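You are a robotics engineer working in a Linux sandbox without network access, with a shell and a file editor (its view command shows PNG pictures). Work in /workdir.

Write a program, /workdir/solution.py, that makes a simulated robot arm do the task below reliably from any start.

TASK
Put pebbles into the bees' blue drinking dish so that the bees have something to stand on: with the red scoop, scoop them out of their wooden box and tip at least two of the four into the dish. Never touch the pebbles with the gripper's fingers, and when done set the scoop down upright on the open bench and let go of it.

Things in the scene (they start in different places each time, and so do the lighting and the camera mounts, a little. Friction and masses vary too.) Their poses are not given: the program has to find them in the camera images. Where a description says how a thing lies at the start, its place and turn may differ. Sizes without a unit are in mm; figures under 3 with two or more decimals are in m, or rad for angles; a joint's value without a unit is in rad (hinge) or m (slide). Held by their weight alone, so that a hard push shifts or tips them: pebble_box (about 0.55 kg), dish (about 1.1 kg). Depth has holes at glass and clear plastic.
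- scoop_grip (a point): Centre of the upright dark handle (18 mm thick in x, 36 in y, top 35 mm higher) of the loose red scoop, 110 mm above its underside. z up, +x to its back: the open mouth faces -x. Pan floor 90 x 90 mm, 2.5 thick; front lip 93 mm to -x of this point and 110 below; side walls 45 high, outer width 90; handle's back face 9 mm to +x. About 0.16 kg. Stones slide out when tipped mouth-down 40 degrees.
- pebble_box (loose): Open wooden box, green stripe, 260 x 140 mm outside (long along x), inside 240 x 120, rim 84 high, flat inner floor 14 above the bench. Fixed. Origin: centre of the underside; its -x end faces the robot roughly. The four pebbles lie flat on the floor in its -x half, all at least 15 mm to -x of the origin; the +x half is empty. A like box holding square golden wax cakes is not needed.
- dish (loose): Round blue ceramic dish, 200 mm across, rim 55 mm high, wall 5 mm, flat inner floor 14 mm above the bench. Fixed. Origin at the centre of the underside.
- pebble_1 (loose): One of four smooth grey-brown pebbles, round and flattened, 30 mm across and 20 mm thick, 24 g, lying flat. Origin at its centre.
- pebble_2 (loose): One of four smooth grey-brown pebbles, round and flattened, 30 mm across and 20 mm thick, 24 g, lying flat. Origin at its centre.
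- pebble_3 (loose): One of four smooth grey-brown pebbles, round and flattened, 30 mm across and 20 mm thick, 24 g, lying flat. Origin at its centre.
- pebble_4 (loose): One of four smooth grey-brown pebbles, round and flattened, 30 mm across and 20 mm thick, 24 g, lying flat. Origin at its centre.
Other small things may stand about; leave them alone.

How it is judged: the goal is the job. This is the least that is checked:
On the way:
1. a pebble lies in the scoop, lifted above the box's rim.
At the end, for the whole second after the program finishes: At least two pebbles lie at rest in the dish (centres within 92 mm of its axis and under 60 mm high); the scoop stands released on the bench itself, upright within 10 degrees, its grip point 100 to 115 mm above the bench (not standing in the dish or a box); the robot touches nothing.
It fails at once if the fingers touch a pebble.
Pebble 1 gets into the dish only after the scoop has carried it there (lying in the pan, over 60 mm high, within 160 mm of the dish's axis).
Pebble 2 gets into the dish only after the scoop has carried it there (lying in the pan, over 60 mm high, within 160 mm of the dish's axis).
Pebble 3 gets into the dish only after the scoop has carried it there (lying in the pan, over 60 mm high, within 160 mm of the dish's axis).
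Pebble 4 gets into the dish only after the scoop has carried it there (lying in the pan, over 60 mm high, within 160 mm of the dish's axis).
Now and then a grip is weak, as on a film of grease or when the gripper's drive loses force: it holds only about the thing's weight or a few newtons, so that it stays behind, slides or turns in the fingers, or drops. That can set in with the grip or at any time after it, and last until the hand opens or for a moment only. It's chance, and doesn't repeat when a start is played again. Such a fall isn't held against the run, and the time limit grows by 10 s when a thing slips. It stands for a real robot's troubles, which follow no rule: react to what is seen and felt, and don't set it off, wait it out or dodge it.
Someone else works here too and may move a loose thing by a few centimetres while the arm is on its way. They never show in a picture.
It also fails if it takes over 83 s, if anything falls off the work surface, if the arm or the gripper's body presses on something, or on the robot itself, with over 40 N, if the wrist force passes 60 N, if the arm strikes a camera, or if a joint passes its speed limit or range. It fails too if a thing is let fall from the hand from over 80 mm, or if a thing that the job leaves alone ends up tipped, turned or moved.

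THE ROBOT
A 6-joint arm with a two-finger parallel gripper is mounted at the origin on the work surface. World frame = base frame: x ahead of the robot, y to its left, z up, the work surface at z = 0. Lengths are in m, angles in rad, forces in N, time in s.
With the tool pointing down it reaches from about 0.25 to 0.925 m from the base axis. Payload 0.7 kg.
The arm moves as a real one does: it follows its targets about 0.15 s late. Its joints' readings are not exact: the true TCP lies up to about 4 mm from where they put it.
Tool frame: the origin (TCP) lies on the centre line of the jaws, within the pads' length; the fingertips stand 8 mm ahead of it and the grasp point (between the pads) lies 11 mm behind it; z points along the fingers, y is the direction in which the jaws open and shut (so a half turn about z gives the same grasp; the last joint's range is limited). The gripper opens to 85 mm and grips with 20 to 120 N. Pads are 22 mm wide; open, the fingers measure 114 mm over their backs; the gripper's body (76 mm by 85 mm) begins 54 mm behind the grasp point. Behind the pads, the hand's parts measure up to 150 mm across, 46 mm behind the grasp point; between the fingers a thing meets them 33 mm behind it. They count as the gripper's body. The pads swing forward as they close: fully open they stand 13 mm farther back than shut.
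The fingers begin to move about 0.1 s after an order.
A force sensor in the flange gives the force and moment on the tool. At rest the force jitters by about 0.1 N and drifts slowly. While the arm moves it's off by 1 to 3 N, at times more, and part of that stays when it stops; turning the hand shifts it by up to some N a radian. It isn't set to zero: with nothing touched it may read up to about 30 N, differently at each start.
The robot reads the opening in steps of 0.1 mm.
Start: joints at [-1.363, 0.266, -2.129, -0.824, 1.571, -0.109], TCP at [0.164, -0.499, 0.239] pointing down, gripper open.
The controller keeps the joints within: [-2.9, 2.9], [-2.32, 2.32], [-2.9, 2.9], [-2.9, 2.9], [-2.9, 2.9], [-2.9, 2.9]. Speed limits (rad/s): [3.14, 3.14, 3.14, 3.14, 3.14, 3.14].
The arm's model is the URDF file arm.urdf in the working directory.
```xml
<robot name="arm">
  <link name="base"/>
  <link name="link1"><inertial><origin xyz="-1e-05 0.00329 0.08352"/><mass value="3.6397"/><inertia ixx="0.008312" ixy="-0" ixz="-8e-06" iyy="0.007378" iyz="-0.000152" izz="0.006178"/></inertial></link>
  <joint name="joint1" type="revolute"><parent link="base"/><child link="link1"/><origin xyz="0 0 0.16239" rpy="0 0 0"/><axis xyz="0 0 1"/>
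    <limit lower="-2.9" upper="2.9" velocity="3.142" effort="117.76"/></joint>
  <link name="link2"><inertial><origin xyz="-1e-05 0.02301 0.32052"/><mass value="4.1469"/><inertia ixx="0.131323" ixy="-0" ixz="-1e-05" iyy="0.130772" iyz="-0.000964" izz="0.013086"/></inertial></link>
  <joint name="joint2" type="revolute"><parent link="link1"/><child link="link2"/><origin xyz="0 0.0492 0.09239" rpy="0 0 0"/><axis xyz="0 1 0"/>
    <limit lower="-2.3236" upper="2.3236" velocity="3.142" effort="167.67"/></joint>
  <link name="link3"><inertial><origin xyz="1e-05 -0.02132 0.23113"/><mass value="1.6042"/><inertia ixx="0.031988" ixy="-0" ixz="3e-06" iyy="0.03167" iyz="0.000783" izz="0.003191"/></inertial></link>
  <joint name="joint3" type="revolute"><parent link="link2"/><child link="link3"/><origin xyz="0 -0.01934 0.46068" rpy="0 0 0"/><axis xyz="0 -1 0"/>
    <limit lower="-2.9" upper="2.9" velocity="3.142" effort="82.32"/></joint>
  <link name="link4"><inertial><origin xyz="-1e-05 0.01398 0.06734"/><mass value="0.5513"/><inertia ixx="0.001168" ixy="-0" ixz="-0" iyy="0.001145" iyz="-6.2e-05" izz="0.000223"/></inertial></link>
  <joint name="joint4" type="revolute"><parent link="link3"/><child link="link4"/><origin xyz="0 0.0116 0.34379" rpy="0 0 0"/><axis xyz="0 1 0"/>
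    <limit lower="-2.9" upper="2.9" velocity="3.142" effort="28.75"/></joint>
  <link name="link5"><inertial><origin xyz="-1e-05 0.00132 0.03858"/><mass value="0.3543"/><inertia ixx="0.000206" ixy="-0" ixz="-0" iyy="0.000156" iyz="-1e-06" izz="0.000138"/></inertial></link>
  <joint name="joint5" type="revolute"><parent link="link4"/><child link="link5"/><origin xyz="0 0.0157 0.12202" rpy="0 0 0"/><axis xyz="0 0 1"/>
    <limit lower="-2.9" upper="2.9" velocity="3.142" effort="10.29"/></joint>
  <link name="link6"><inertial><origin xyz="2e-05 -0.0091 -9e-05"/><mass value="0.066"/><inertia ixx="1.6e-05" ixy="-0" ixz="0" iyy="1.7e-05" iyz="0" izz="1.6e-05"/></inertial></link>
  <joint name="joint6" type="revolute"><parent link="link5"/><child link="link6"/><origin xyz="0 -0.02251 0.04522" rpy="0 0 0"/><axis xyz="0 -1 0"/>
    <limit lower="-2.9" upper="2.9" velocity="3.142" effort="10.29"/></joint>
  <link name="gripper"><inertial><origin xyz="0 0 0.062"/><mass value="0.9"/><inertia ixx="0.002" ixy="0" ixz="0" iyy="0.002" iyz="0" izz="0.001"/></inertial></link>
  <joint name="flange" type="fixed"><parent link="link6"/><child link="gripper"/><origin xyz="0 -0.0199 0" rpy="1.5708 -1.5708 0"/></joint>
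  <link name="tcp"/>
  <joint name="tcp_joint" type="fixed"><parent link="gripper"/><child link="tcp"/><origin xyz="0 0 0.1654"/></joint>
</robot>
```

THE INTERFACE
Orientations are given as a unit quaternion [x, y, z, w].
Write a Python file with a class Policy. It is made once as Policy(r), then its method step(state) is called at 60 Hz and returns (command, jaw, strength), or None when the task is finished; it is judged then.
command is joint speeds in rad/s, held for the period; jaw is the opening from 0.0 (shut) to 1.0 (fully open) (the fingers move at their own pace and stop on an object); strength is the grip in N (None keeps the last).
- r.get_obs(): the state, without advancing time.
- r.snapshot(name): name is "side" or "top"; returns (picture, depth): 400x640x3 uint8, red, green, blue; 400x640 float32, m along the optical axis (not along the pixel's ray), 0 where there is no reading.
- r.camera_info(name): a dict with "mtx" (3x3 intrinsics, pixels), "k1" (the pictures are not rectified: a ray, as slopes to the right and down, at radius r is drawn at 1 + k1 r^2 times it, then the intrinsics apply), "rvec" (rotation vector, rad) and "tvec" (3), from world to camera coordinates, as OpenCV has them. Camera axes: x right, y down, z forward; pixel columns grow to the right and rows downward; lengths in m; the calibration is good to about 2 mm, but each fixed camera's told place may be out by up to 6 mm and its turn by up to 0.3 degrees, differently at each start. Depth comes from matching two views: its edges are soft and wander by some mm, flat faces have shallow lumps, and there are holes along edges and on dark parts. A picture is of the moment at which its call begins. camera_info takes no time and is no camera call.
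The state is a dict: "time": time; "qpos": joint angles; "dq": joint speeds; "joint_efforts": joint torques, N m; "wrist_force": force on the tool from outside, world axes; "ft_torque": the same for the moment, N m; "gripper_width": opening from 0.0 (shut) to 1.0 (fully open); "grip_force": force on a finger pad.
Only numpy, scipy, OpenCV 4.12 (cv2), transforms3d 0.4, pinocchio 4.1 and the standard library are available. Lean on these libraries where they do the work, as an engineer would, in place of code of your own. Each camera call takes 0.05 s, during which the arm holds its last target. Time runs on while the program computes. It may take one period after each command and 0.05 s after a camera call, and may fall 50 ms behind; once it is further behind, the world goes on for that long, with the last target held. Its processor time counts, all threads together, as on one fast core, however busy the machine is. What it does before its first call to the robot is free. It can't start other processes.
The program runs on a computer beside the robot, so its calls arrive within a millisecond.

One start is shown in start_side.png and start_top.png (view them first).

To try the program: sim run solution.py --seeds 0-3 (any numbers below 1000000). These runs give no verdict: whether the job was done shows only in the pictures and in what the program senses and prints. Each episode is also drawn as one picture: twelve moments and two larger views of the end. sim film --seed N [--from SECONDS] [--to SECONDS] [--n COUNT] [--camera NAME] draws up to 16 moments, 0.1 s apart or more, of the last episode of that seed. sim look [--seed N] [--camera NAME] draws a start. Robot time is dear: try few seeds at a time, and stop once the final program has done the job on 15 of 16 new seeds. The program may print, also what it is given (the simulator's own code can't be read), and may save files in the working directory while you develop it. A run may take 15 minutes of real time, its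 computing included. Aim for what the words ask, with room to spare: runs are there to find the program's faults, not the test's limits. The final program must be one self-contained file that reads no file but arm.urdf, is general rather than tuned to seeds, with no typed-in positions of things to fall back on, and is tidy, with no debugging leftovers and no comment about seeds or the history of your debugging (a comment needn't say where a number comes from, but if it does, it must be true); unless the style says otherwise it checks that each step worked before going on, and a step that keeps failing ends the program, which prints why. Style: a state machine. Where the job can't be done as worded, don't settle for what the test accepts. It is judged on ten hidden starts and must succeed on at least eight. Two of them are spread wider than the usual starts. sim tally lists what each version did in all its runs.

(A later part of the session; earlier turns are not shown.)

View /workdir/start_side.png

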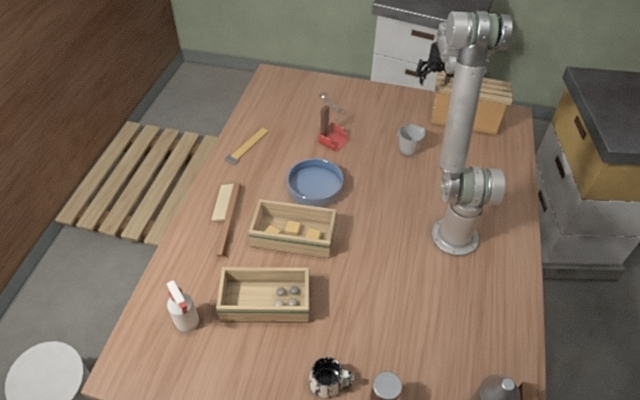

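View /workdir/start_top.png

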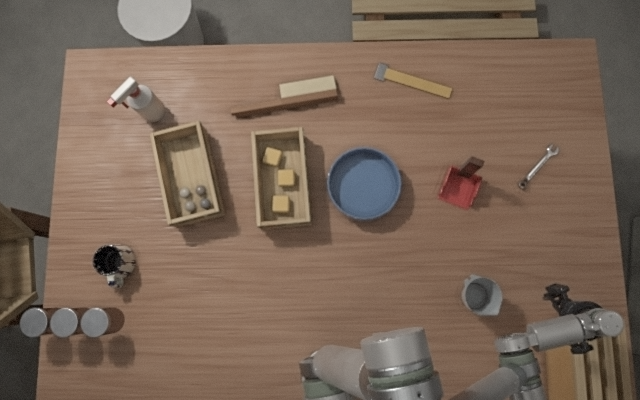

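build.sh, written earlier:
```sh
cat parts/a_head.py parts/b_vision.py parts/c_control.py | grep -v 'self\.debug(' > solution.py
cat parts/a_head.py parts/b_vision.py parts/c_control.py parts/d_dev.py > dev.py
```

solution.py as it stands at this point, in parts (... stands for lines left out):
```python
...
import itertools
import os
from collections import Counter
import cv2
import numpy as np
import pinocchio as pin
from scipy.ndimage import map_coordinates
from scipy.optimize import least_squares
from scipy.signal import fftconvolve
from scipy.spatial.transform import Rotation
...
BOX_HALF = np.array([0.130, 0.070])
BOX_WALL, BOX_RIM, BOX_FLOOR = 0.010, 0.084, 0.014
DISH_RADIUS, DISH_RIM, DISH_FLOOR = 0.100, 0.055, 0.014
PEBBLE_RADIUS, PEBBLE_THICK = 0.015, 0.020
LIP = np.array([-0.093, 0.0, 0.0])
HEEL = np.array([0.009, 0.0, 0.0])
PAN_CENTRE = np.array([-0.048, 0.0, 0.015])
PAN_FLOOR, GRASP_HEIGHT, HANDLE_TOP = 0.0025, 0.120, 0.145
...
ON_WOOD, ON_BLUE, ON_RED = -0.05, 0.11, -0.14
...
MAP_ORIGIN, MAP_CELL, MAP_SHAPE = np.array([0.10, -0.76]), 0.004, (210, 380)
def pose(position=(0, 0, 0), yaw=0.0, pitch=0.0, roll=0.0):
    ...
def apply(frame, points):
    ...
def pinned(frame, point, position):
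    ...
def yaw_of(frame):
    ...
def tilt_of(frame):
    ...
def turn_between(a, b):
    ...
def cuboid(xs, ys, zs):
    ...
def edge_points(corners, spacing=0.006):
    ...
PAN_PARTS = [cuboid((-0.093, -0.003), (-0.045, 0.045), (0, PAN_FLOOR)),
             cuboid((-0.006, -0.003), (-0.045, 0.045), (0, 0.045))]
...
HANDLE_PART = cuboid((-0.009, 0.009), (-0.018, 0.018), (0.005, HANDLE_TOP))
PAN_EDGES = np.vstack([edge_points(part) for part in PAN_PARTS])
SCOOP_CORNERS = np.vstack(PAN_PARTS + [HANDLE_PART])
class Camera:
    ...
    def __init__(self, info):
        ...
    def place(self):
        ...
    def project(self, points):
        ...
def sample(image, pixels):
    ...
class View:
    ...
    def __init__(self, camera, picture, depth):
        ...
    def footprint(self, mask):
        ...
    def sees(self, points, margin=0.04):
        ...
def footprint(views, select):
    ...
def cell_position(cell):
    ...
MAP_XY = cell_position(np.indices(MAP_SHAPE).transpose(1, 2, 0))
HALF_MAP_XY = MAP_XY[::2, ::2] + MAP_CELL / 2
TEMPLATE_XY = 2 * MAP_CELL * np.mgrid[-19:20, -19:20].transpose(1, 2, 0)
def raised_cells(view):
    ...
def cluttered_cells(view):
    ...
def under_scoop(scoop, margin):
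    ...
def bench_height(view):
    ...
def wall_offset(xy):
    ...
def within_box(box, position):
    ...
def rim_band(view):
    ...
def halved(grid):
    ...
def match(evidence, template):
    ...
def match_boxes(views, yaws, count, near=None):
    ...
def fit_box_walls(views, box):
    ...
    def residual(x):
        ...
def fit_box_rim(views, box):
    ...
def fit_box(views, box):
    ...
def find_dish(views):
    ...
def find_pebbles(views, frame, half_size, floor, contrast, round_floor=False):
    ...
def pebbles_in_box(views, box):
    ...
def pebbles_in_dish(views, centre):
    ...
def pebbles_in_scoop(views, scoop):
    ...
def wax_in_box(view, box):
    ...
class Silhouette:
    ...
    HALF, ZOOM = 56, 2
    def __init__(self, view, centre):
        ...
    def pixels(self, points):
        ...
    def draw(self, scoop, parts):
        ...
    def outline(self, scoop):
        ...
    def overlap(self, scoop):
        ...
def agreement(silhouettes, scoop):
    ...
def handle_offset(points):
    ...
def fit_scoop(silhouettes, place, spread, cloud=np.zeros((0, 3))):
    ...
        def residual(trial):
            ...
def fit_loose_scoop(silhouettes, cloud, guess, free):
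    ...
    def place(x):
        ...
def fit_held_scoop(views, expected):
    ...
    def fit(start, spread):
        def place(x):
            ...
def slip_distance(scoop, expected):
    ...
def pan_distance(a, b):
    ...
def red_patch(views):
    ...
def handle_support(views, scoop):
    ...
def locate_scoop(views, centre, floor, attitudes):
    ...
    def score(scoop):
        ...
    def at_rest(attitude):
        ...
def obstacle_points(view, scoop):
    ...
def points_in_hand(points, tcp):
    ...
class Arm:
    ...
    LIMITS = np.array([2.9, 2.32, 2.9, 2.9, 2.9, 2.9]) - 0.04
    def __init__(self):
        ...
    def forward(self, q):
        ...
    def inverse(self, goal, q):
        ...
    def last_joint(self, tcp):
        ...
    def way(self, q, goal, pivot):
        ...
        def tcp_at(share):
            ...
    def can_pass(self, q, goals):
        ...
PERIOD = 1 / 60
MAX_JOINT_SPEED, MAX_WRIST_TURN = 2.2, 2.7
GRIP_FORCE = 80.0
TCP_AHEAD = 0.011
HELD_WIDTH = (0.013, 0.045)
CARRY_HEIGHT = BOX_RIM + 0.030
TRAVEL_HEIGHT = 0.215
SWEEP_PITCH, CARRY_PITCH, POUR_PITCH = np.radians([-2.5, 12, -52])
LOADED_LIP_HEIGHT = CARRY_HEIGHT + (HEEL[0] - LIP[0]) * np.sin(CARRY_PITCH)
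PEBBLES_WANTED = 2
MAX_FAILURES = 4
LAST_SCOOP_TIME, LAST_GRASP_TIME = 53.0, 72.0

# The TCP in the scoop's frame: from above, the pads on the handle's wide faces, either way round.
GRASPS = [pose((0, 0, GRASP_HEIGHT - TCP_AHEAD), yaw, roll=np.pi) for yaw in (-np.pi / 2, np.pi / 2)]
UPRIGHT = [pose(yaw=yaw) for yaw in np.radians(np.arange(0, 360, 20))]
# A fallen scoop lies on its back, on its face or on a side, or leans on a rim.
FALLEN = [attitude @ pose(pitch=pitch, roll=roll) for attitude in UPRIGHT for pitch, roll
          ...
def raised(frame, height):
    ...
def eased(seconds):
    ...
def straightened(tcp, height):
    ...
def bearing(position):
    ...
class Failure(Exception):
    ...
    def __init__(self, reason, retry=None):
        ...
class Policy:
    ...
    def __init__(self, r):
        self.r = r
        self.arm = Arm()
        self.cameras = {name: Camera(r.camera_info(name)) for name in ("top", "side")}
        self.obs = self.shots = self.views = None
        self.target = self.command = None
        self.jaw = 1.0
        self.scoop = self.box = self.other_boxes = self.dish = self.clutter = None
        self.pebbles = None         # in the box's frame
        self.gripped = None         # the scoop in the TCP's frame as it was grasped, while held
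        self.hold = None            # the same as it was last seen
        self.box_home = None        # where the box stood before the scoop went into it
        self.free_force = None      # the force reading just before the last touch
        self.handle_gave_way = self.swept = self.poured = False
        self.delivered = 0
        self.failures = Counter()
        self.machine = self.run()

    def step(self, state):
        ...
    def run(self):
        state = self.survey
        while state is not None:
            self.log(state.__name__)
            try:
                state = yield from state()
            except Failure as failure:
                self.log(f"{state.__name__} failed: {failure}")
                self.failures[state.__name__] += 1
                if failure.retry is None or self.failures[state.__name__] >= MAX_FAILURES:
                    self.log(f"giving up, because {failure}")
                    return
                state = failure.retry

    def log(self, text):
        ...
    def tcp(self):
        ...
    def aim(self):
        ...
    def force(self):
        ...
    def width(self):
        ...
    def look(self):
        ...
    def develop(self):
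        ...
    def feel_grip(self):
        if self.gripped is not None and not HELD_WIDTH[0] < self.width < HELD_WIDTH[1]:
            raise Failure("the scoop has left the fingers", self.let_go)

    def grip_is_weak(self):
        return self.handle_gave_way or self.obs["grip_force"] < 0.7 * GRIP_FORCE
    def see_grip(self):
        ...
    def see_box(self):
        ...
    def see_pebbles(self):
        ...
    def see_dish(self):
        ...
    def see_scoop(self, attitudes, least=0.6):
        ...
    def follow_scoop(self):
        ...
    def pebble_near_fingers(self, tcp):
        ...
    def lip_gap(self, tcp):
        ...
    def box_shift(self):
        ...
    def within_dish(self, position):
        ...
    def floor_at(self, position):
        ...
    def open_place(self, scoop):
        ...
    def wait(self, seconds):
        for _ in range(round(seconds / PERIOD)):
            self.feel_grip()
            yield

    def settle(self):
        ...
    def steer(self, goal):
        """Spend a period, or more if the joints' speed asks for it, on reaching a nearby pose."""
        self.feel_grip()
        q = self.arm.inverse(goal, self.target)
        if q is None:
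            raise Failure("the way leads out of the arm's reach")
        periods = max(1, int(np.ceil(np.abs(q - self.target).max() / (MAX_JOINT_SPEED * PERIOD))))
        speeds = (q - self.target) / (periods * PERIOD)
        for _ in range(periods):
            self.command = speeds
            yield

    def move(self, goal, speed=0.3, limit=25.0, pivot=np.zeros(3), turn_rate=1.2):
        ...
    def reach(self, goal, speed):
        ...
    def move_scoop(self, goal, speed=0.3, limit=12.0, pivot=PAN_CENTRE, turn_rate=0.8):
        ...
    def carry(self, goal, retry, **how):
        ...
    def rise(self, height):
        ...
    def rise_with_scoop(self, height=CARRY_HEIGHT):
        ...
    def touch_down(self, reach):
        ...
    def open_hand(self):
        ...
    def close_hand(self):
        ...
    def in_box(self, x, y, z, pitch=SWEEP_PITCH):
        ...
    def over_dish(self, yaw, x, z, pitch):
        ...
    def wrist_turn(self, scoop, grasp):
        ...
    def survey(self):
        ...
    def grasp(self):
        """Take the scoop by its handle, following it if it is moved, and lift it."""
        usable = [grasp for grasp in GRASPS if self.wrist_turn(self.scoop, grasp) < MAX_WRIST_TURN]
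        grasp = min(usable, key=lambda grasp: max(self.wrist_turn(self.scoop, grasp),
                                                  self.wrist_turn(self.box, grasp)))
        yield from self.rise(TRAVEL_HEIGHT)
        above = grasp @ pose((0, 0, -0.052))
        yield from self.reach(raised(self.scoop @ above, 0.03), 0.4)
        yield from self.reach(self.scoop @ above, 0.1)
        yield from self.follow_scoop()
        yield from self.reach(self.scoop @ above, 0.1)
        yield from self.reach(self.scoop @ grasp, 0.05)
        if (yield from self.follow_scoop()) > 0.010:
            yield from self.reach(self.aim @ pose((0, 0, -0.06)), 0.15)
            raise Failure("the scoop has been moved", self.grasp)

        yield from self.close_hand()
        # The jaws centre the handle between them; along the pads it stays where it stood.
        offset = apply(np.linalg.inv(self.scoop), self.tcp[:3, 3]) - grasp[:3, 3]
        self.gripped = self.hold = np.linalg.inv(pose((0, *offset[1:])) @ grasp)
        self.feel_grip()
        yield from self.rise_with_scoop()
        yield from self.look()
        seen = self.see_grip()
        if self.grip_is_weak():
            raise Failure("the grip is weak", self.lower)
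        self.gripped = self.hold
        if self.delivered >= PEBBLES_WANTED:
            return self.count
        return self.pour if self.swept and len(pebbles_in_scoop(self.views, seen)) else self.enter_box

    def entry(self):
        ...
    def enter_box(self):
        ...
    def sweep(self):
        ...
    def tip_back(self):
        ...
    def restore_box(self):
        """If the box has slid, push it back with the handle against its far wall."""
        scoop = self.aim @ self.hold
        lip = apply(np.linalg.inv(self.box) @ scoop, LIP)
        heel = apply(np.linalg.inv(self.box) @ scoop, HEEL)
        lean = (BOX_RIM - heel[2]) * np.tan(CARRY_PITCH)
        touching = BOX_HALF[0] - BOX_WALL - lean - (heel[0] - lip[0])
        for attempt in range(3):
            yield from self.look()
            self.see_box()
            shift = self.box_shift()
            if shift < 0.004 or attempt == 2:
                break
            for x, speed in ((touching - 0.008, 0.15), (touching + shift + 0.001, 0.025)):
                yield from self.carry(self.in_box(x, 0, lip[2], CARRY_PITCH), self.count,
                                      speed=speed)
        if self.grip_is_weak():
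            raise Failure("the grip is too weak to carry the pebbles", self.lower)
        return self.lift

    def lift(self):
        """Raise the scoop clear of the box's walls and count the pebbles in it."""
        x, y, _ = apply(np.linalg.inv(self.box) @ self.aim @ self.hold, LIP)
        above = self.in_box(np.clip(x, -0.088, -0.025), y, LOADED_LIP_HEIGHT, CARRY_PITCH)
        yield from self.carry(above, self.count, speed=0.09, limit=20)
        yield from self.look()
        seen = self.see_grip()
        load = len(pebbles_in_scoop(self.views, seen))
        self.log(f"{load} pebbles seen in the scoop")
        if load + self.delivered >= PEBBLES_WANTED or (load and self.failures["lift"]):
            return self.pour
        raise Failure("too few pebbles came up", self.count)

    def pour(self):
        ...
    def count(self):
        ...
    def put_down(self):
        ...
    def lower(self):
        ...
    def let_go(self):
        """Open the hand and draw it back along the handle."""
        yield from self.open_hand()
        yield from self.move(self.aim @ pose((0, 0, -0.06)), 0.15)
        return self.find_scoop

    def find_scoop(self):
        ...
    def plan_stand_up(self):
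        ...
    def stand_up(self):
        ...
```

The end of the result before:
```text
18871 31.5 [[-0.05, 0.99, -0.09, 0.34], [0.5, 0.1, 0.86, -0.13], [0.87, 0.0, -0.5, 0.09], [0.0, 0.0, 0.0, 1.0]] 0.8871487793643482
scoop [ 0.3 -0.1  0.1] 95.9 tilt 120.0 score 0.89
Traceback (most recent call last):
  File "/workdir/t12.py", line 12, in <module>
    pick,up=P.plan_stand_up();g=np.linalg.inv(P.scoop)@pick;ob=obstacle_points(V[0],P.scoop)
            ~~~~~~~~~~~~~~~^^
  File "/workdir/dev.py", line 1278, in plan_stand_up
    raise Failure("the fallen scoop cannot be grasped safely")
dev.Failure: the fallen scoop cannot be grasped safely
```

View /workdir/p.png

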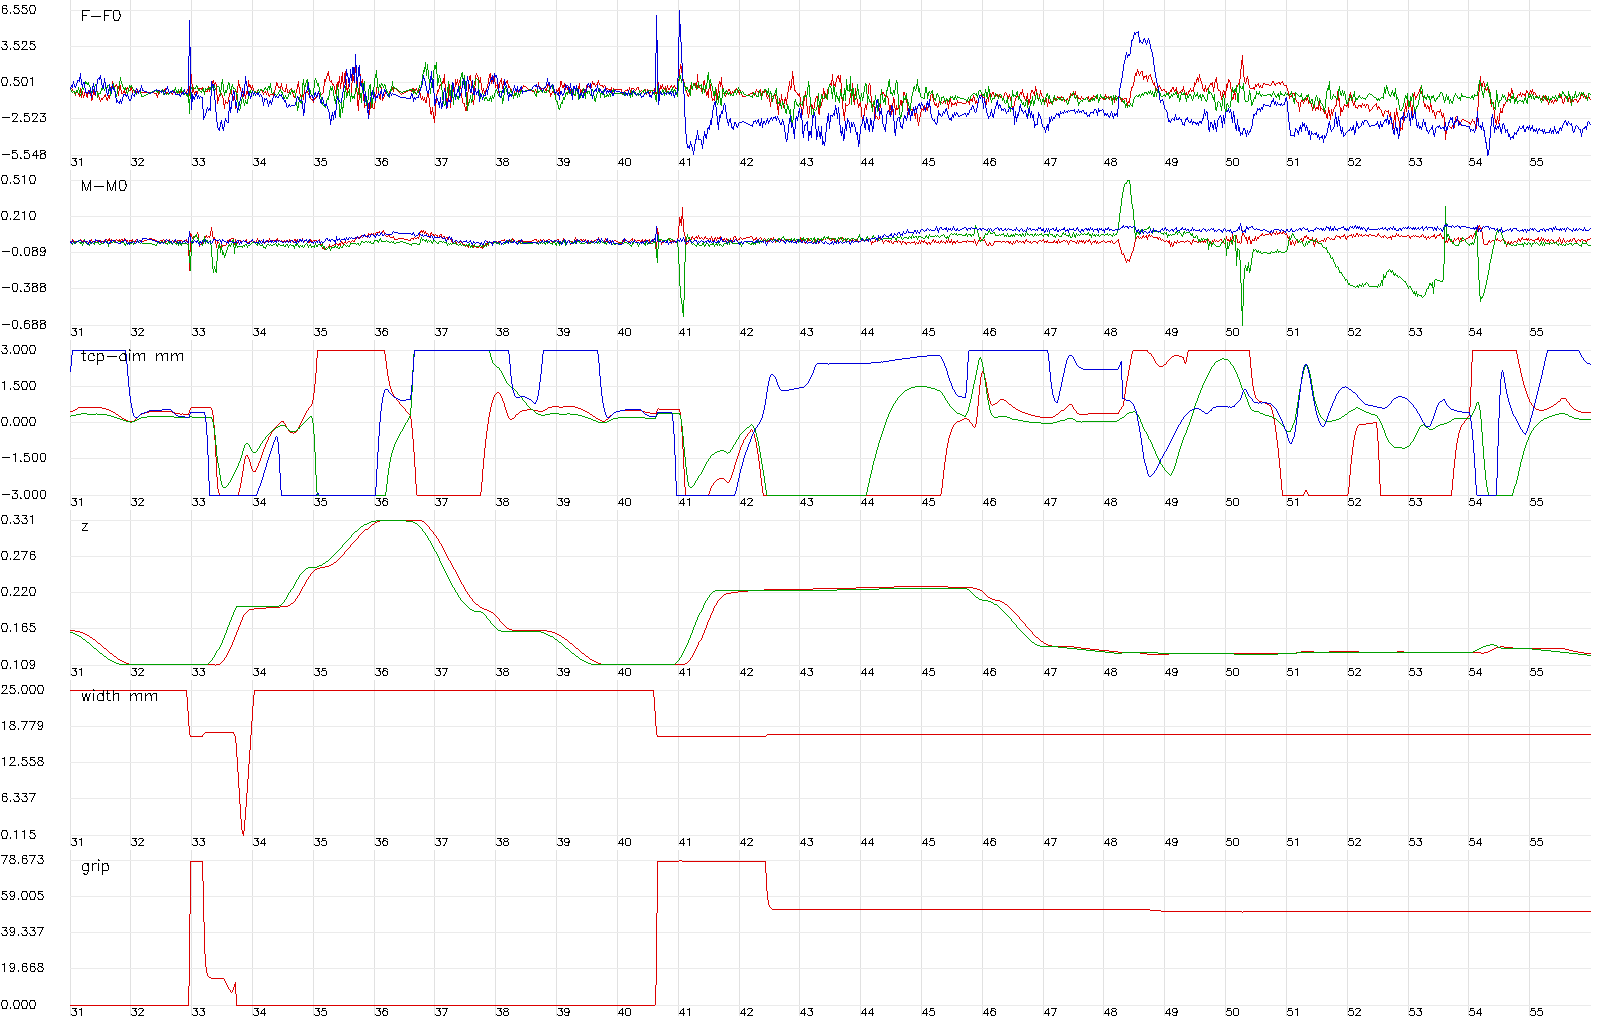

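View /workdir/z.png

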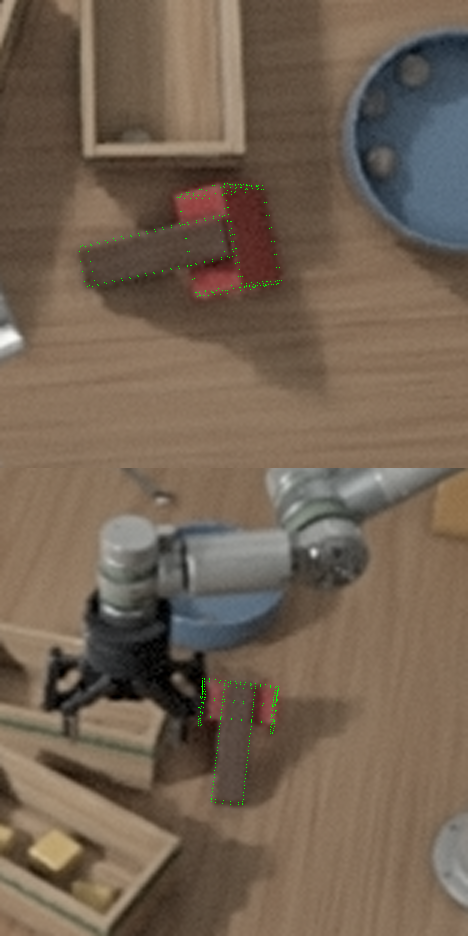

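```bash
cd /workdir; python - <<'E'
s=open('parts/c_control.py').read()
def rep(a,b,n=1):
    global s
    assert s.count(a)>=1,a
    s=s.replace(a,b)
rep('''            raise Failure("the scoop has left the fingers", self.let_go)
''','''            raise Failure("the scoop has left the fingers", self.let_go)
        if self.lifting and self.grip_is_weak():
            raise Failure("the grip is weak", self.lower)
''')
rep('''        self.feel_grip()
        yield from self.rise_with_scoop()
        yield from self.look()
''','''        self.lifting = True
        yield from self.rise_with_scoop()
        yield from self.look()
''')
rep('''        if self.grip_is_weak():
            raise Failure("the grip is weak", self.lower)
        self.gripped = self.hold''','''        self.feel_grip()
        self.gripped = self.hold''')
rep('''        if self.grip_is_weak():
            raise Failure("the grip is too weak to carry the pebbles", self.lower)
''','')
rep('''        yield from self.carry(above, self.count, speed=0.09, limit=20)
        yield from self.look()
''','''        self.lifting = True
        yield from self.carry(above, self.count, speed=0.09, limit=20)
        yield from self.look()
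        self.feel_grip()
''')
rep('''            self.log(state.__name__)
''','''            self.log(state.__name__)
            self.lifting = False
''')
rep("        self.handle_gave_way = self.swept","        self.lifting = False        # while set, a weak grip ends the step\n        self.handle_gave_way = self.swept")
rep('''0.15)
        return self.find_scoop''','''0.15)
        if self.delivered >= PEBBLES_WANTED and self.obs["time"] > LAST_CHECK_TIME:
            self.log("stopping: there is no time left to check how the scoop stands")
            return None
        return self.find_scoop''')
rep("LAST_SCOOP_TIME, LAST_GRASP_TIME = 53.0, 72.0","LAST_SCOOP_TIME, LAST_GRASP_TIME, LAST_CHECK_TIME = 53.0, 76.0, 78.5")
open('parts/c_control.py','w').write(s)
E
sh build.sh; sed -n '/^# -* the arm/,$p' solution.py; awk 'length>100{print FILENAME": "FNR}' solution.py
```

```text
# ---------------------------------------------------------------- the arm

class Arm:
    """Kinematics of the TCP."""
    LIMITS = np.array([2.9, 2.32, 2.9, 2.9, 2.9, 2.9]) - 0.04

    def __init__(self):
        beside = os.path.join(os.path.dirname(os.path.abspath(__file__)), "arm.urdf")
        self.model = pin.buildModelFromUrdf(beside if os.path.exists(beside) else "arm.urdf")
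        self.data = self.model.createData()
        self.tcp = self.model.getFrameId("tcp")

    def forward(self, q):
        pin.framesForwardKinematics(self.model, self.data, q)
        return self.data.oMf[self.tcp].homogeneous

    def inverse(self, goal, q):
        """Joint angles near `q` that put the TCP at `goal`, or None."""
        for _ in range(30):
            error = pin.log6(np.linalg.inv(self.forward(q)) @ goal).vector
            if np.linalg.norm(error) < 1e-6:
                return q if np.all(np.abs(q) < self.LIMITS) else None
            jacobian = pin.computeFrameJacobian(self.model, self.data, q, self.tcp)
            step = jacobian.T @ np.linalg.solve(jacobian @ jacobian.T + 1e-6 * np.eye(6), error)
            q = q + step / max(1.0, np.abs(step).max() / 0.3)
        return None

    def last_joint(self, tcp):
        """About where the last joint stands with the TCP at a pose that points downwards."""
        return (bearing(tcp[:3, 3]) - yaw_of(tcp) + np.pi) % (2 * np.pi) - np.pi

    def way(self, q, goal, pivot):
        """The way to `goal` on which the tool's point `pivot` goes straight.

        Returns its length, its angle and the TCP's pose as a function of the share done. The
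        turn about the tool's axis goes the way round that the last joint's range allows.
        """
        start = self.forward(q)
        a, b = apply(start, pivot), apply(goal, pivot)
        relative = start[:3, :3].T @ goal[:3, :3]
        spin = np.arctan2(relative[1, 0] - relative[0, 1], relative[0, 0] + relative[1, 1])
        swing = pin.log3(relative @ pose(yaw=-spin)[:3, :3])
        end = q[5] + bearing(goal[:3, 3]) - bearing(start[:3, 3]) + spin
        if abs(end) > np.pi + 0.1:
            spin -= 2 * np.pi * np.sign(end)

        def tcp_at(share):
            frame = pose(yaw=share * spin)
            frame[:3, :3] = start[:3, :3] @ pin.exp3(share * swing) @ frame[:3, :3]
            return pinned(frame, pivot, a + share * (b - a))

        return np.linalg.norm(b - a), np.hypot(spin, np.linalg.norm(swing)), tcp_at

    def can_pass(self, q, goals):
        """Whether the TCP can go through some poses without the arm folding or stretching."""
        for goal in goals:
            tcp_at = self.way(q, goal, np.zeros(3))[2]
            for share in np.linspace(0.1, 1, 10):
                q = self.inverse(tcp_at(share), q)
                if q is None or not (-2.7 < q[2] < -0.4 and 0.4 < q[4] < 2.7 and abs(q[5]) < 2.75):
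                    return False
        return True


# ---------------------------------------------------------------- the state machine

PERIOD = 1 / 60
MAX_JOINT_SPEED, MAX_WRIST_TURN = 2.2, 2.7
GRIP_FORCE = 80.0
TCP_AHEAD = 0.011
HELD_WIDTH = (0.013, 0.045)
CARRY_HEIGHT = BOX_RIM + 0.030
TRAVEL_HEIGHT = 0.215
SWEEP_PITCH, CARRY_PITCH, POUR_PITCH = np.radians([-2.5, 12, -52])
LOADED_LIP_HEIGHT = CARRY_HEIGHT + (HEEL[0] - LIP[0]) * np.sin(CARRY_PITCH)
PEBBLES_WANTED = 2
MAX_FAILURES = 4
LAST_SCOOP_TIME, LAST_GRASP_TIME, LAST_CHECK_TIME = 53.0, 76.0, 78.5

# The TCP in the scoop's frame: from above, the pads on the handle's wide faces, either way round.
GRASPS = [pose((0, 0, GRASP_HEIGHT - TCP_AHEAD), yaw, roll=np.pi) for yaw in (-np.pi / 2, np.pi / 2)]
UPRIGHT = [pose(yaw=yaw) for yaw in np.radians(np.arange(0, 360, 20))]
# A fallen scoop lies on its back, on its face or on a side, or leans on a rim.
FALLEN = [attitude @ pose(pitch=pitch, roll=roll) for attitude in UPRIGHT for pitch, roll
          in np.radians([(90, 0), (-120, 0), (0, 97), (0, -97), (60, 0), (30, 0), (-45, 0),
                         (0, 45), (0, -45)])]


def raised(frame, height):
    return pose((0, 0, height)) @ frame


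def eased(seconds):
    """The share of a smooth motion that is done after each period."""
    count = max(2, round(seconds / PERIOD))
    return 0.5 - 0.5 * np.cos(np.pi * np.arange(1, count + 1) / count)


def straightened(tcp, height):
    """The nearest pose with the tool pointing down, no lower than `height` and within easy reach."""
    result = tcp.copy()
    result[:3, :3] = Rotation.align_vectors([(0, 0, -1)], [tcp[:3, 2]])[0].as_matrix() @ tcp[:3, :3]
    result[:2, 3] *= min(1, 0.75 / np.linalg.norm(tcp[:2, 3]))
    result[2, 3] = max(tcp[2, 3], height)
    return result


def bearing(position):
    return np.arctan2(position[1], position[0])


class Failure(Exception):
    """A step did not work. The machine goes on in the state `retry`, or ends if there is none."""

    def __init__(self, reason, retry=None):
        super().__init__(reason)
        self.retry = retry


class Policy:
    """survey -> grasp -> enter_box -> sweep -> lift -> pour -> count -> put_down -> finish.

    A scoop that slips is put down, or let go of, then found again and grasped anew.
    """

    def __init__(self, r):
        self.r = r
        self.arm = Arm()
        self.cameras = {name: Camera(r.camera_info(name)) for name in ("top", "side")}
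        self.obs = self.shots = self.views = None
        self.target = self.command = None
        self.jaw = 1.0
        self.scoop = self.box = self.other_boxes = self.dish = self.clutter = None
        self.pebbles = None         # in the box's frame
        self.gripped = None         # the scoop in the TCP's frame as it was grasped, while held
        self.hold = None            # the same as it was last seen
        self.box_home = None        # where the box stood before the scoop went into it
        self.free_force = None      # the force reading just before the last touch
        self.lifting = False        # while set, a weak grip ends the step
        self.handle_gave_way = self.swept = self.poured = False
        self.delivered = 0
        self.failures = Counter()
        self.machine = self.run()

    def step(self, state):
        self.obs = state
        if self.target is None:
            self.target = np.array(state["qpos"])
        self.command = np.zeros(6)
        if next(self.machine, "finished") == "finished":
            return None
        self.target = self.target + self.command * PERIOD
        return self.command, self.jaw, GRIP_FORCE

    def run(self):
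        state = self.survey
        while state is not None:
            self.log(state.__name__)
            self.lifting = False
            try:
                state = yield from state()
            except Failure as failure:
                self.log(f"{state.__name__} failed: {failure}")
                self.failures[state.__name__] += 1
                if failure.retry is None or self.failures[state.__name__] >= MAX_FAILURES:
                    self.log(f"giving up, because {failure}")
                    return
                state = failure.retry

    def log(self, text):
        print(f"{self.obs['time']:5.1f} s  {text}")

    # ------------------------------------------------------------ sensing

    @property
    def tcp(self):
        return self.arm.forward(np.array(self.obs["qpos"]))

    @property
    def aim(self):
        """The TCP pose that the joint targets stand for."""
        return self.arm.forward(self.target)

    @property
    def force(self):
        return np.array(self.obs["wrist_force"])

    @property
    def width(self):
        return 0.085 * self.obs["gripper_width"]

    def look(self):
        yield from self.settle()
        self.shots = {name: self.r.snapshot(name) for name in self.cameras}
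        self.develop()
        yield

    def develop(self):
        self.views = [View(self.cameras[name], *shot) for name, shot in self.shots.items()]

    def feel_grip(self):
        if self.gripped is not None and not HELD_WIDTH[0] < self.width < HELD_WIDTH[1]:
            raise Failure("the scoop has left the fingers", self.let_go)
        if self.lifting and self.grip_is_weak():
            raise Failure("the grip is weak", self.lower)

    def grip_is_weak(self):
        return self.handle_gave_way or self.obs["grip_force"] < 0.7 * GRIP_FORCE

    def see_grip(self):
        """Check in the last pictures that the scoop is where it was grasped. Returns its pose."""
        gripped, expected = self.tcp @ self.gripped, self.tcp @ self.hold
        seen, score = fit_held_scoop(self.views, expected)
        if score < 0.4:
            raise Failure("the scoop is not to be seen in the hand", self.lower)
        if slip_distance(seen, gripped) > 0.013 or turn_between(seen, gripped) > 0.09:
            self.hold = np.linalg.inv(self.tcp) @ seen
            raise Failure("the scoop has slipped in the fingers", self.lower)
        seen = pinned(gripped, PAN_CENTRE, apply(seen, PAN_CENTRE))
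        self.hold = np.linalg.inv(self.tcp) @ seen
        return seen

    def see_box(self):
        """Update the box's pose from the last pictures. Returns how far it has moved."""
        yaws = yaw_of(self.box) + np.radians(np.arange(-24, 25, 4))
        matches = match_boxes(self.views, yaws, 1, near=self.box)
        if not matches:
            return 0.0
        old, self.box = self.box, fit_box(self.views, matches[0])
        return np.linalg.norm(self.box[:3, 3] - old[:3, 3]) + 0.1 * turn_between(self.box, old)

    def see_pebbles(self):
        """Update the places of the pebbles in the box if any show there. Returns their number."""
        seen = pebbles_in_box(self.views, self.box)
        if len(seen):
            self.pebbles = seen
        return len(seen)

    def see_dish(self):
        """Update the dish's place from the last pictures. Returns how far it has moved."""
        old, new = self.dish, find_dish(self.views)
        self.dish = old if new is None else new
        return np.linalg.norm(self.dish - old)

    def see_scoop(self, attitudes, least=0.6):
        """The loose scoop's pose in the last pictures, or None if it is not recognised."""
        centre = red_patch(self.views)
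        if centre is None:
            return None
        scoop, score = locate_scoop(self.views, centre, self.floor_at(centre), attitudes)
        return scoop if score > least else None

    def follow_scoop(self):
        """Look whether the loose scoop has been moved. Returns how far its handle has."""
        yield from self.look()
        seen = self.see_scoop([pose(yaw=turn) @ self.scoop for turn in np.radians([-25, 0, 25])])
        if seen is None:
            raise Failure("the scoop is out of sight", self.let_go)
        moved = np.linalg.norm((seen - self.scoop) @ (0, 0, GRASP_HEIGHT, 1))
        # With the arm in the picture, a small difference is no more than the look's own error.
        if moved > 0.005 or turn_between(seen, self.scoop) > 0.12:
            self.scoop = seen
        return moved

    def pebble_near_fingers(self, tcp):
        """Whether a pebble shows beside a lying handle where the half-open fingers would stand."""
        position = tcp[:3, 3]
        frame = pose((*position[:2], 0), bearing(tcp[:3, 1]))
        floor = self.floor_at(position)
        if position[2] > floor + PEBBLE_THICK + 0.02:
            return False
        contrast = ON_BLUE if self.within_dish(position) else ON_WOOD
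        pebbles = find_pebbles(self.views, frame, (0.08, 0.05), floor, contrast)
        along, across = np.abs(pebbles[:, :2]).T
        return np.any((along > 0.028) & (along < 0.062) & (across < 0.030))

    def lip_gap(self, tcp):
        """How far the lip is from the box's near wall with the TCP at a pose."""
        return apply(np.linalg.inv(self.box) @ tcp @ self.hold, LIP)[0] + BOX_HALF[0] - BOX_WALL

    def box_shift(self):
        """How far the box has been drawn towards the robot since the scoop went into it."""
        return (self.box_home - self.box[:3, 3]) @ self.box[:3, 0]

    def within_dish(self, position):
        return np.linalg.norm((position - self.dish)[:2]) < DISH_RADIUS

    def floor_at(self, position):
        if any(within_box(box, position) for box in (self.box, *self.other_boxes)):
            return BOX_FLOOR
        return DISH_FLOOR if self.within_dish(position) else 0.0

    def open_place(self, scoop):
        """A pose on the open bench near `scoop`, from which the arm does not hide the dish."""
        taken = raised_cells(self.views[0]) & ~under_scoop(scoop, 0.05)
        taken |= wall_offset((MAP_XY - self.box[:2, 3]) @ self.box[:2, :2]) < BOX_WALL
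        taken |= np.linalg.norm(MAP_XY - self.dish[:2], axis=2) < DISH_RADIUS
        free = np.pad(~(taken | self.clutter), 1).astype(np.uint8)
        room = cv2.distanceTransform(free, cv2.DIST_L2, 5)[1:-1, 1:-1] * MAP_CELL
        radius = np.linalg.norm(MAP_XY, axis=2)
        apart = np.abs(np.arctan2(MAP_XY[..., 1], MAP_XY[..., 0]) - bearing(self.dish))
        way = np.linalg.norm(MAP_XY - apply(scoop, PAN_CENTRE)[:2], axis=2)
        merit = np.minimum(room, 0.105) - 0.08 * way - 0.1 * np.maximum(0.4 - apart, 0)
        merit[(room < 0.085) | (radius < 0.34) | (radius > 0.62) | (MAP_XY[..., 0] < 0.25)] = -1
        if merit.max() <= -1:
            raise Failure("there is no room for the scoop on the bench")
        centre = MAP_XY[np.unravel_index(merit.argmax(), MAP_SHAPE)]
        return pinned(pose(yaw=bearing(centre) / 2), np.array([-0.035, 0, 0]), np.append(centre, 0))

    # ------------------------------------------------------------ motion

    def wait(self, seconds):
        for _ in range(round(seconds / PERIOD)):
            self.feel_grip()
            yield

    def settle(self):
        for _ in range(40):
            if np.abs(self.obs["dq"]).max() < 0.015:
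                return
            yield

    def steer(self, goal):
        """Spend a period, or more if the joints' speed asks for it, on reaching a nearby pose."""
        self.feel_grip()
        q = self.arm.inverse(goal, self.target)
        if q is None:
            raise Failure("the way leads out of the arm's reach")
        periods = max(1, int(np.ceil(np.abs(q - self.target).max() / (MAX_JOINT_SPEED * PERIOD))))
        speeds = (q - self.target) / (periods * PERIOD)
        for _ in range(periods):
            self.command = speeds
            yield

    def move(self, goal, speed=0.3, limit=25.0, pivot=np.zeros(3), turn_rate=1.2):
        """Move the TCP to `goal`, with the tool's point `pivot` on a straight line.

        Stops and returns False if the force on the tool changes by `limit`.
        """
        zero = self.force
        distance, angle, tcp_at = self.arm.way(self.target, goal, pivot)
        for share in eased(max(distance / speed, angle / turn_rate, 2.2 * np.sqrt(distance))):
            if np.linalg.norm(self.force - zero) > limit:
                yield from self.steer(self.tcp)
< truncated lines 345-449 >
... max(self.wrist_turn(self.scoop, grasp),
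                                                  self.wrist_turn(self.box, grasp)))
        yield from self.rise(TRAVEL_HEIGHT)
        above = grasp @ pose((0, 0, -0.052))
        yield from self.reach(raised(self.scoop @ above, 0.03), 0.4)
        yield from self.reach(self.scoop @ above, 0.1)
        yield from self.follow_scoop()
        yield from self.reach(self.scoop @ above, 0.1)
        yield from self.reach(self.scoop @ grasp, 0.05)
        if (yield from self.follow_scoop()) > 0.010:
            yield from self.reach(self.aim @ pose((0, 0, -0.06)), 0.15)
            raise Failure("the scoop has been moved", self.grasp)

        yield from self.close_hand()
        # The jaws centre the handle between them; along the pads it stays where it stood.
        offset = apply(np.linalg.inv(self.scoop), self.tcp[:3, 3]) - grasp[:3, 3]
        self.gripped = self.hold = np.linalg.inv(pose((0, *offset[1:])) @ grasp)
        self.lifting = True
        yield from self.rise_with_scoop()
        yield from self.look()
        seen = self.see_grip()
        self.feel_grip()
        self.gripped = self.hold
        if self.delivered >= PEBBLES_WANTED:
            return self.count
        return self.pour if self.swept and len(pebbles_in_scoop(self.views, seen)) else self.enter_box

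    def entry(self):
        """Where in the box the lip should come down: behind the pebbles and in line with most."""
        behind = self.pebbles[:, 0].max() + PEBBLE_RADIUS
        lanes = np.arange(-11, 12) * 0.001
        beside = np.abs(self.pebbles[:, 1] - lanes[:, None])
        caught = np.sum(np.exp(-(beside / 0.040) ** 4), axis=1)
        return np.clip((behind + 0.018) / 2, -0.004, 0.009), lanes[caught.argmax()]

    def enter_box(self):
        """Lower the scoop into the box's empty half until its lip rests on the floor."""
        x, y = self.entry()
        if self.wrist_turn(self.box, np.linalg.inv(self.hold)) > MAX_WRIST_TURN:
            raise Failure("the wrist cannot turn far enough with this grasp", self.put_down)
        yield from self.rise_with_scoop()
        for _ in range(3):
            yield from self.carry(self.in_box(x, y, CARRY_HEIGHT), self.enter_box)
            yield from self.look()
            moved = self.see_box()
            if self.box_home is None or moved > 0.008:
                self.box_home = self.box[:3, 3]
            self.see_grip()
            if moved < 0.008:
                break
        yield from self.carry(self.in_box(x, y, BOX_RIM + 0.012), self.enter_box, speed=0.08)
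        yield from self.carry(self.in_box(x, y, BOX_FLOOR + 0.010), self.enter_box,
                              speed=0.07, limit=7)
        if not (yield from self.touch_down(0.022)):
            raise Failure("the scoop did not meet the box's floor", self.enter_box)
        return self.sweep

    def sweep(self):
        """Slide the lip along the floor to the end wall, which backs the pebbles onto the pan.

        A creep takes up the joints' friction. The stroke itself is brisk, since a slow one
        only spreads the pebbles along the wall.
        """
        start, forward, touch_height = self.aim, -self.box[:3, 0], self.tcp[2, 3]
        creep, stroke = 0.014, self.lip_gap(start) + 0.002
        travels = np.concatenate([np.linspace(0, creep, round(1.0 / PERIOD)),
                                  creep + (stroke - creep) * eased(1.0),
                                  np.full(round(0.3 / PERIOD), stroke)])
        self.swept = True
        drift = excess = 0.0
        for travel in travels:
            # The height yields to the floor's push like a spring whose rest point creeps.
            excess += 0.25 * (self.force[2] - self.free_force[2] - 5.0 - excess)
            drift = np.clip(drift + 0.00015 * excess * PERIOD, -0.004, 0.004)
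            if np.linalg.norm(self.force - self.free_force) > 35:
                raise Failure("the scoop has jammed in the box", self.enter_box)
            self.handle_gave_way |= self.tcp[2, 3] < touch_height - 0.002
            yield from self.steer(pose(travel * forward + (0, 0, drift + 0.00015 * excess)) @ start)
        return self.tip_back

    def tip_back(self):
        """Tip the scoop back so that it keeps the pebbles.

        If the lip has not reached the wall, pebbles are caught on edge between the two. The
        lip then digs on as it rises, which rolls them into the pan. Otherwise it first backs
        off, so as not to shove the box.
        """
        yield from self.look()
        self.see_box()
        gap = self.lip_gap(self.tcp)
        backward = self.box[:3, 0]
        if gap < 0.006:
            yield from self.carry(pose(0.010 * backward + (0, 0, 0.002)) @ self.aim @ self.hold,
                                  self.count, speed=0.02, limit=30)
        scoop = self.aim @ self.hold
        heel = apply(scoop, HEEL) - (0.004 * backward if gap > 0.012 else 0)
        heel[2] = apply(scoop, LIP)[2] + 0.005
        tipped = pinned(pose(yaw=yaw_of(scoop), pitch=CARRY_PITCH), HEEL, heel)
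        yield from self.carry(tipped, self.count, limit=30, pivot=HEEL, turn_rate=0.32)
        return self.restore_box

    def restore_box(self):
        """If the box has slid, push it back with the handle against its far wall."""
        scoop = self.aim @ self.hold
        lip = apply(np.linalg.inv(self.box) @ scoop, LIP)
        heel = apply(np.linalg.inv(self.box) @ scoop, HEEL)
        lean = (BOX_RIM - heel[2]) * np.tan(CARRY_PITCH)
        touching = BOX_HALF[0] - BOX_WALL - lean - (heel[0] - lip[0])
        for attempt in range(3):
            yield from self.look()
            self.see_box()
            shift = self.box_shift()
            if shift < 0.004 or attempt == 2:
                break
            for x, speed in ((touching - 0.008, 0.15), (touching + shift + 0.001, 0.025)):
                yield from self.carry(self.in_box(x, 0, lip[2], CARRY_PITCH), self.count,
                                      speed=speed)
        return self.lift

    def lift(self):
        """Raise the scoop clear of the box's walls and count the pebbles in it."""
        x, y, _ = apply(np.linalg.inv(self.box) @ self.aim @ self.hold, LIP)
        above = self.in_box(np.clip(x, -0.088, -0.025), y, LOADED_LIP_HEIGHT, CARRY_PITCH)
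        self.lifting = True
        yield from self.carry(above, self.count, speed=0.09, limit=20)
        yield from self.look()
        self.feel_grip()
        seen = self.see_grip()
        load = len(pebbles_in_scoop(self.views, seen))
        self.log(f"{load} pebbles seen in the scoop")
        if load + self.delivered >= PEBBLES_WANTED or (load and self.failures["lift"]):
            return self.pour
        raise Failure("too few pebbles came up", self.count)

    def pour(self):
        """Tip the scoop low over the dish, sideways so that the wrist keeps clear of the base."""
        yield from self.rise_with_scoop()
        yaw = bearing(self.dish)
        for _ in range(3):
            yield from self.carry(self.over_dish(yaw, -0.03, LOADED_LIP_HEIGHT, CARRY_PITCH),
                                  self.pour)
            yield from self.look()
            moved = self.see_dish()
            self.see_grip()
            if moved < 0.015:
                break
        grasp = np.linalg.inv(self.hold)
        yaw = min(yaw + np.radians([-80, 80]),
                  key=lambda side: self.wrist_turn(pose(self.dish, side), grasp))
        yield from self.carry(self.over_dish(yaw, -0.01, 0.085, 0.05), self.pour, turn_rate=1.0)
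        for x, z, pitch in ((0.005, 0.042, -0.45), (0.025, 0.040, POUR_PITCH)):
            yield from self.carry(self.over_dish(yaw, x, z, pitch), self.count,
                                  speed=0.1, pivot=LIP, turn_rate=0.45)
        self.poured = True
        yield from self.wait(0.5)
        yield from self.carry(self.over_dish(yaw, 0, CARRY_HEIGHT, 0), self.count, pivot=LIP)
        return self.count

    def count(self):
        """From above an open place, count the pebbles in the dish and see what is left to do."""
        yield from self.rise_with_scoop()
        self.scoop = self.open_place(self.tcp @ self.hold)
        yield from self.carry(raised(self.scoop, CARRY_HEIGHT), self.count)
        yield from self.look()
        self.see_dish()
        self.delivered = len(pebbles_in_dish(self.views, self.dish))
        self.log(f"{self.delivered} pebbles seen in the dish")
        seen = self.see_grip()
        if self.delivered >= PEBBLES_WANTED or self.obs["time"] > LAST_SCOOP_TIME:
            return self.put_down
        if len(pebbles_in_scoop(self.views, seen)) + self.delivered >= PEBBLES_WANTED:
            return self.pour
        self.see_box()
        if not self.see_pebbles() and self.poured:
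            return self.put_down
        return self.enter_box

    def put_down(self):
        """Bring the scoop, upright, over an open place on the bench."""
        yield from self.rise_with_scoop()
        self.scoop = self.open_place(self.tcp @ self.hold)
        yield from self.carry(raised(self.scoop, CARRY_HEIGHT), self.put_down)
        return self.lower

    def lower(self):
        """Lower the scoop, level, onto what is below it; in the box or the dish, clear of the walls."""
        scoop = self.aim @ self.hold
        centre = apply(scoop, PAN_CENTRE)
        level = pinned(pose(yaw=yaw_of(scoop)), PAN_CENTRE, centre)
        if within_box(self.box, centre):
            level = self.in_box(-0.025, 0, level[2, 3], 0)
        elif self.within_dish(centre):
            level = self.over_dish(yaw_of(scoop), -0.05, level[2, 3], 0)
        near_floor = raised(level, min(0, self.floor_at(centre) + 0.012 - level[2, 3]))
        if ((yield from self.move_scoop(level, 0.12, limit=6))
                and (yield from self.move_scoop(near_floor, 0.07, limit=6))
                and not (yield from self.touch_down(0.045))):
            self.log("no touch was felt")
        return self.let_go

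    def let_go(self):
        """Open the hand and draw it back along the handle."""
        yield from self.open_hand()
        yield from self.move(self.aim @ pose((0, 0, -0.06)), 0.15)
        if self.delivered >= PEBBLES_WANTED and self.obs["time"] > LAST_CHECK_TIME:
            self.log("stopping: there is no time left to check how the scoop stands")
            return None
        return self.find_scoop

    def find_scoop(self):
        """Swing the arm out of the cameras' way, see how things stand and finish if all is done."""
        yield from self.move(straightened(self.aim, TRAVEL_HEIGHT + 0.03), 0.2)
        now = bearing(self.aim[:3, 3])
        away = min(np.arange(-1.2, 1.21, 0.05), key=lambda angle: abs(angle - now) + 10 * sum(
            max(0, 0.55 - abs(angle - thing)) for thing in (now, bearing(self.dish))))
        spot = (0.45 * np.cos(away), 0.45 * np.sin(away), 0.33)
        yield from self.move(pose(spot, away - np.clip(self.target[5], -2, 2), roll=np.pi), 0.4)
        yield from self.look()
        self.see_box()
        self.see_dish()
        self.delivered = len(pebbles_in_dish(self.views, self.dish))
        self.scoop = self.see_scoop(UPRIGHT, least=0.85)
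        if self.scoop is None:
            self.scoop = self.see_scoop(UPRIGHT + FALLEN)
        if self.scoop is None:
            raise Failure("the scoop is not to be seen", self.find_scoop)
        standing = tilt_of(self.scoop) < 0.1 and self.scoop[2, 3] < 0.005
        if standing and self.delivered >= PEBBLES_WANTED:
            self.log(f"done: {self.delivered} pebbles are in the dish, the scoop is on the bench")
            return None
        if self.obs["time"] > LAST_GRASP_TIME:
            raise Failure(f"time has run out with {self.delivered} pebbles in the dish")
        return self.grasp if tilt_of(self.scoop) < 0.4 else self.stand_up

    def plan_stand_up(self):
        """The TCP's pose on the fallen scoop's handle, and the scoop's pose upright on the bench.

        The hand is slanted to the handle so that it comes from above, and leans outwards or
        sideways once the scoop is upright. The clearest plan within the arm's reach is taken.
        """
        place = apply(self.open_place(self.scoop), PAN_CENTRE)
        obstacles = obstacle_points(self.views[0], self.scoop)
        plans = []
        for height, yaw, slant in itertools.product((0.116, 0.100, 0.086),
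                                                    np.radians([0, 90, 180, 270]),
                                                    np.radians([-90, -75, -55, -35, 35, 55, 75, 90])):
            grasp = pose((0, 0, height), yaw, roll=np.pi) @ pose(pitch=slant)
            pick = self.scoop @ grasp @ pose((0, 0, TCP_AHEAD))
            pick = raised(pick, max(0, self.floor_at(pick[:3, 3]) + 0.013 - pick[2, 3]))
            if pick[2, 2] > -0.6 or abs(pick[2, 1]) > 0.6 or self.pebble_near_fingers(pick):
                continue
            grasp = np.linalg.inv(self.scoop) @ pick
            pick_cost = (0.05 * points_in_hand(obstacles, pick) + abs(pick[2, 1])
                         + 2 * pick[2, 2] + 0.2 * abs(slant) + 2 * abs(height - 0.1))
            for skew in (-1.4, -1.0, -0.5, 0, 0.5, 1.0, 1.4):
                facing = bearing(place) + skew - bearing(-grasp[:3, 2])
                upright = pinned(pose(yaw=facing), PAN_CENTRE, place)
                cost = pick_cost + 0.05 * points_in_hand(obstacles, upright @ grasp)
                plans.append((cost + 0.02 * abs(skew), pick, upright, upright @ grasp))
        for _, pick, upright, release in sorted(plans, key=lambda plan: plan[0])[:150]:
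            over = raised(pick, 0.17)
            if self.arm.can_pass(self.target, [over, pick, over, raised(release, 0.13), release]):
                return pick, upright
        raise Failure("the fallen scoop cannot be grasped safely")

    def stand_up(self):
        """Pick up the fallen scoop and turn it upright over an open place."""
        pick, upright = self.plan_stand_up()
        self.jaw = 0.7
        before = pick @ pose((0, 0, -0.05))
        yield from self.reach(raised(before, 0.12), 0.3)
        yield from self.reach(before, 0.12)
        yield from self.reach(pick, 0.035)
        # A handle that lies on a floor needs all the depth there is, less the pads' swing.
        if pick[2, 3] < self.floor_at(pick[:3, 3]) + 0.015 and (yield from self.touch_down(0.02)):
            yield from self.move(raised(self.aim, 0.005), 0.02)
            yield from self.wait(0.2)
        yield from self.close_hand()
        self.gripped = self.hold = np.linalg.inv(self.tcp) @ self.scoop
        yield from self.rise_with_scoop(0.13)
        yield from self.carry(raised(upright, 0.13), self.put_down, turn_rate=1.1)
        return self.lower
solution.py: 263
solution.py: 420
solution.py: 454
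solution.py: 645
solution.py: 664
solution.py: 1038
solution.py: 1198
solution.py: 1258
```

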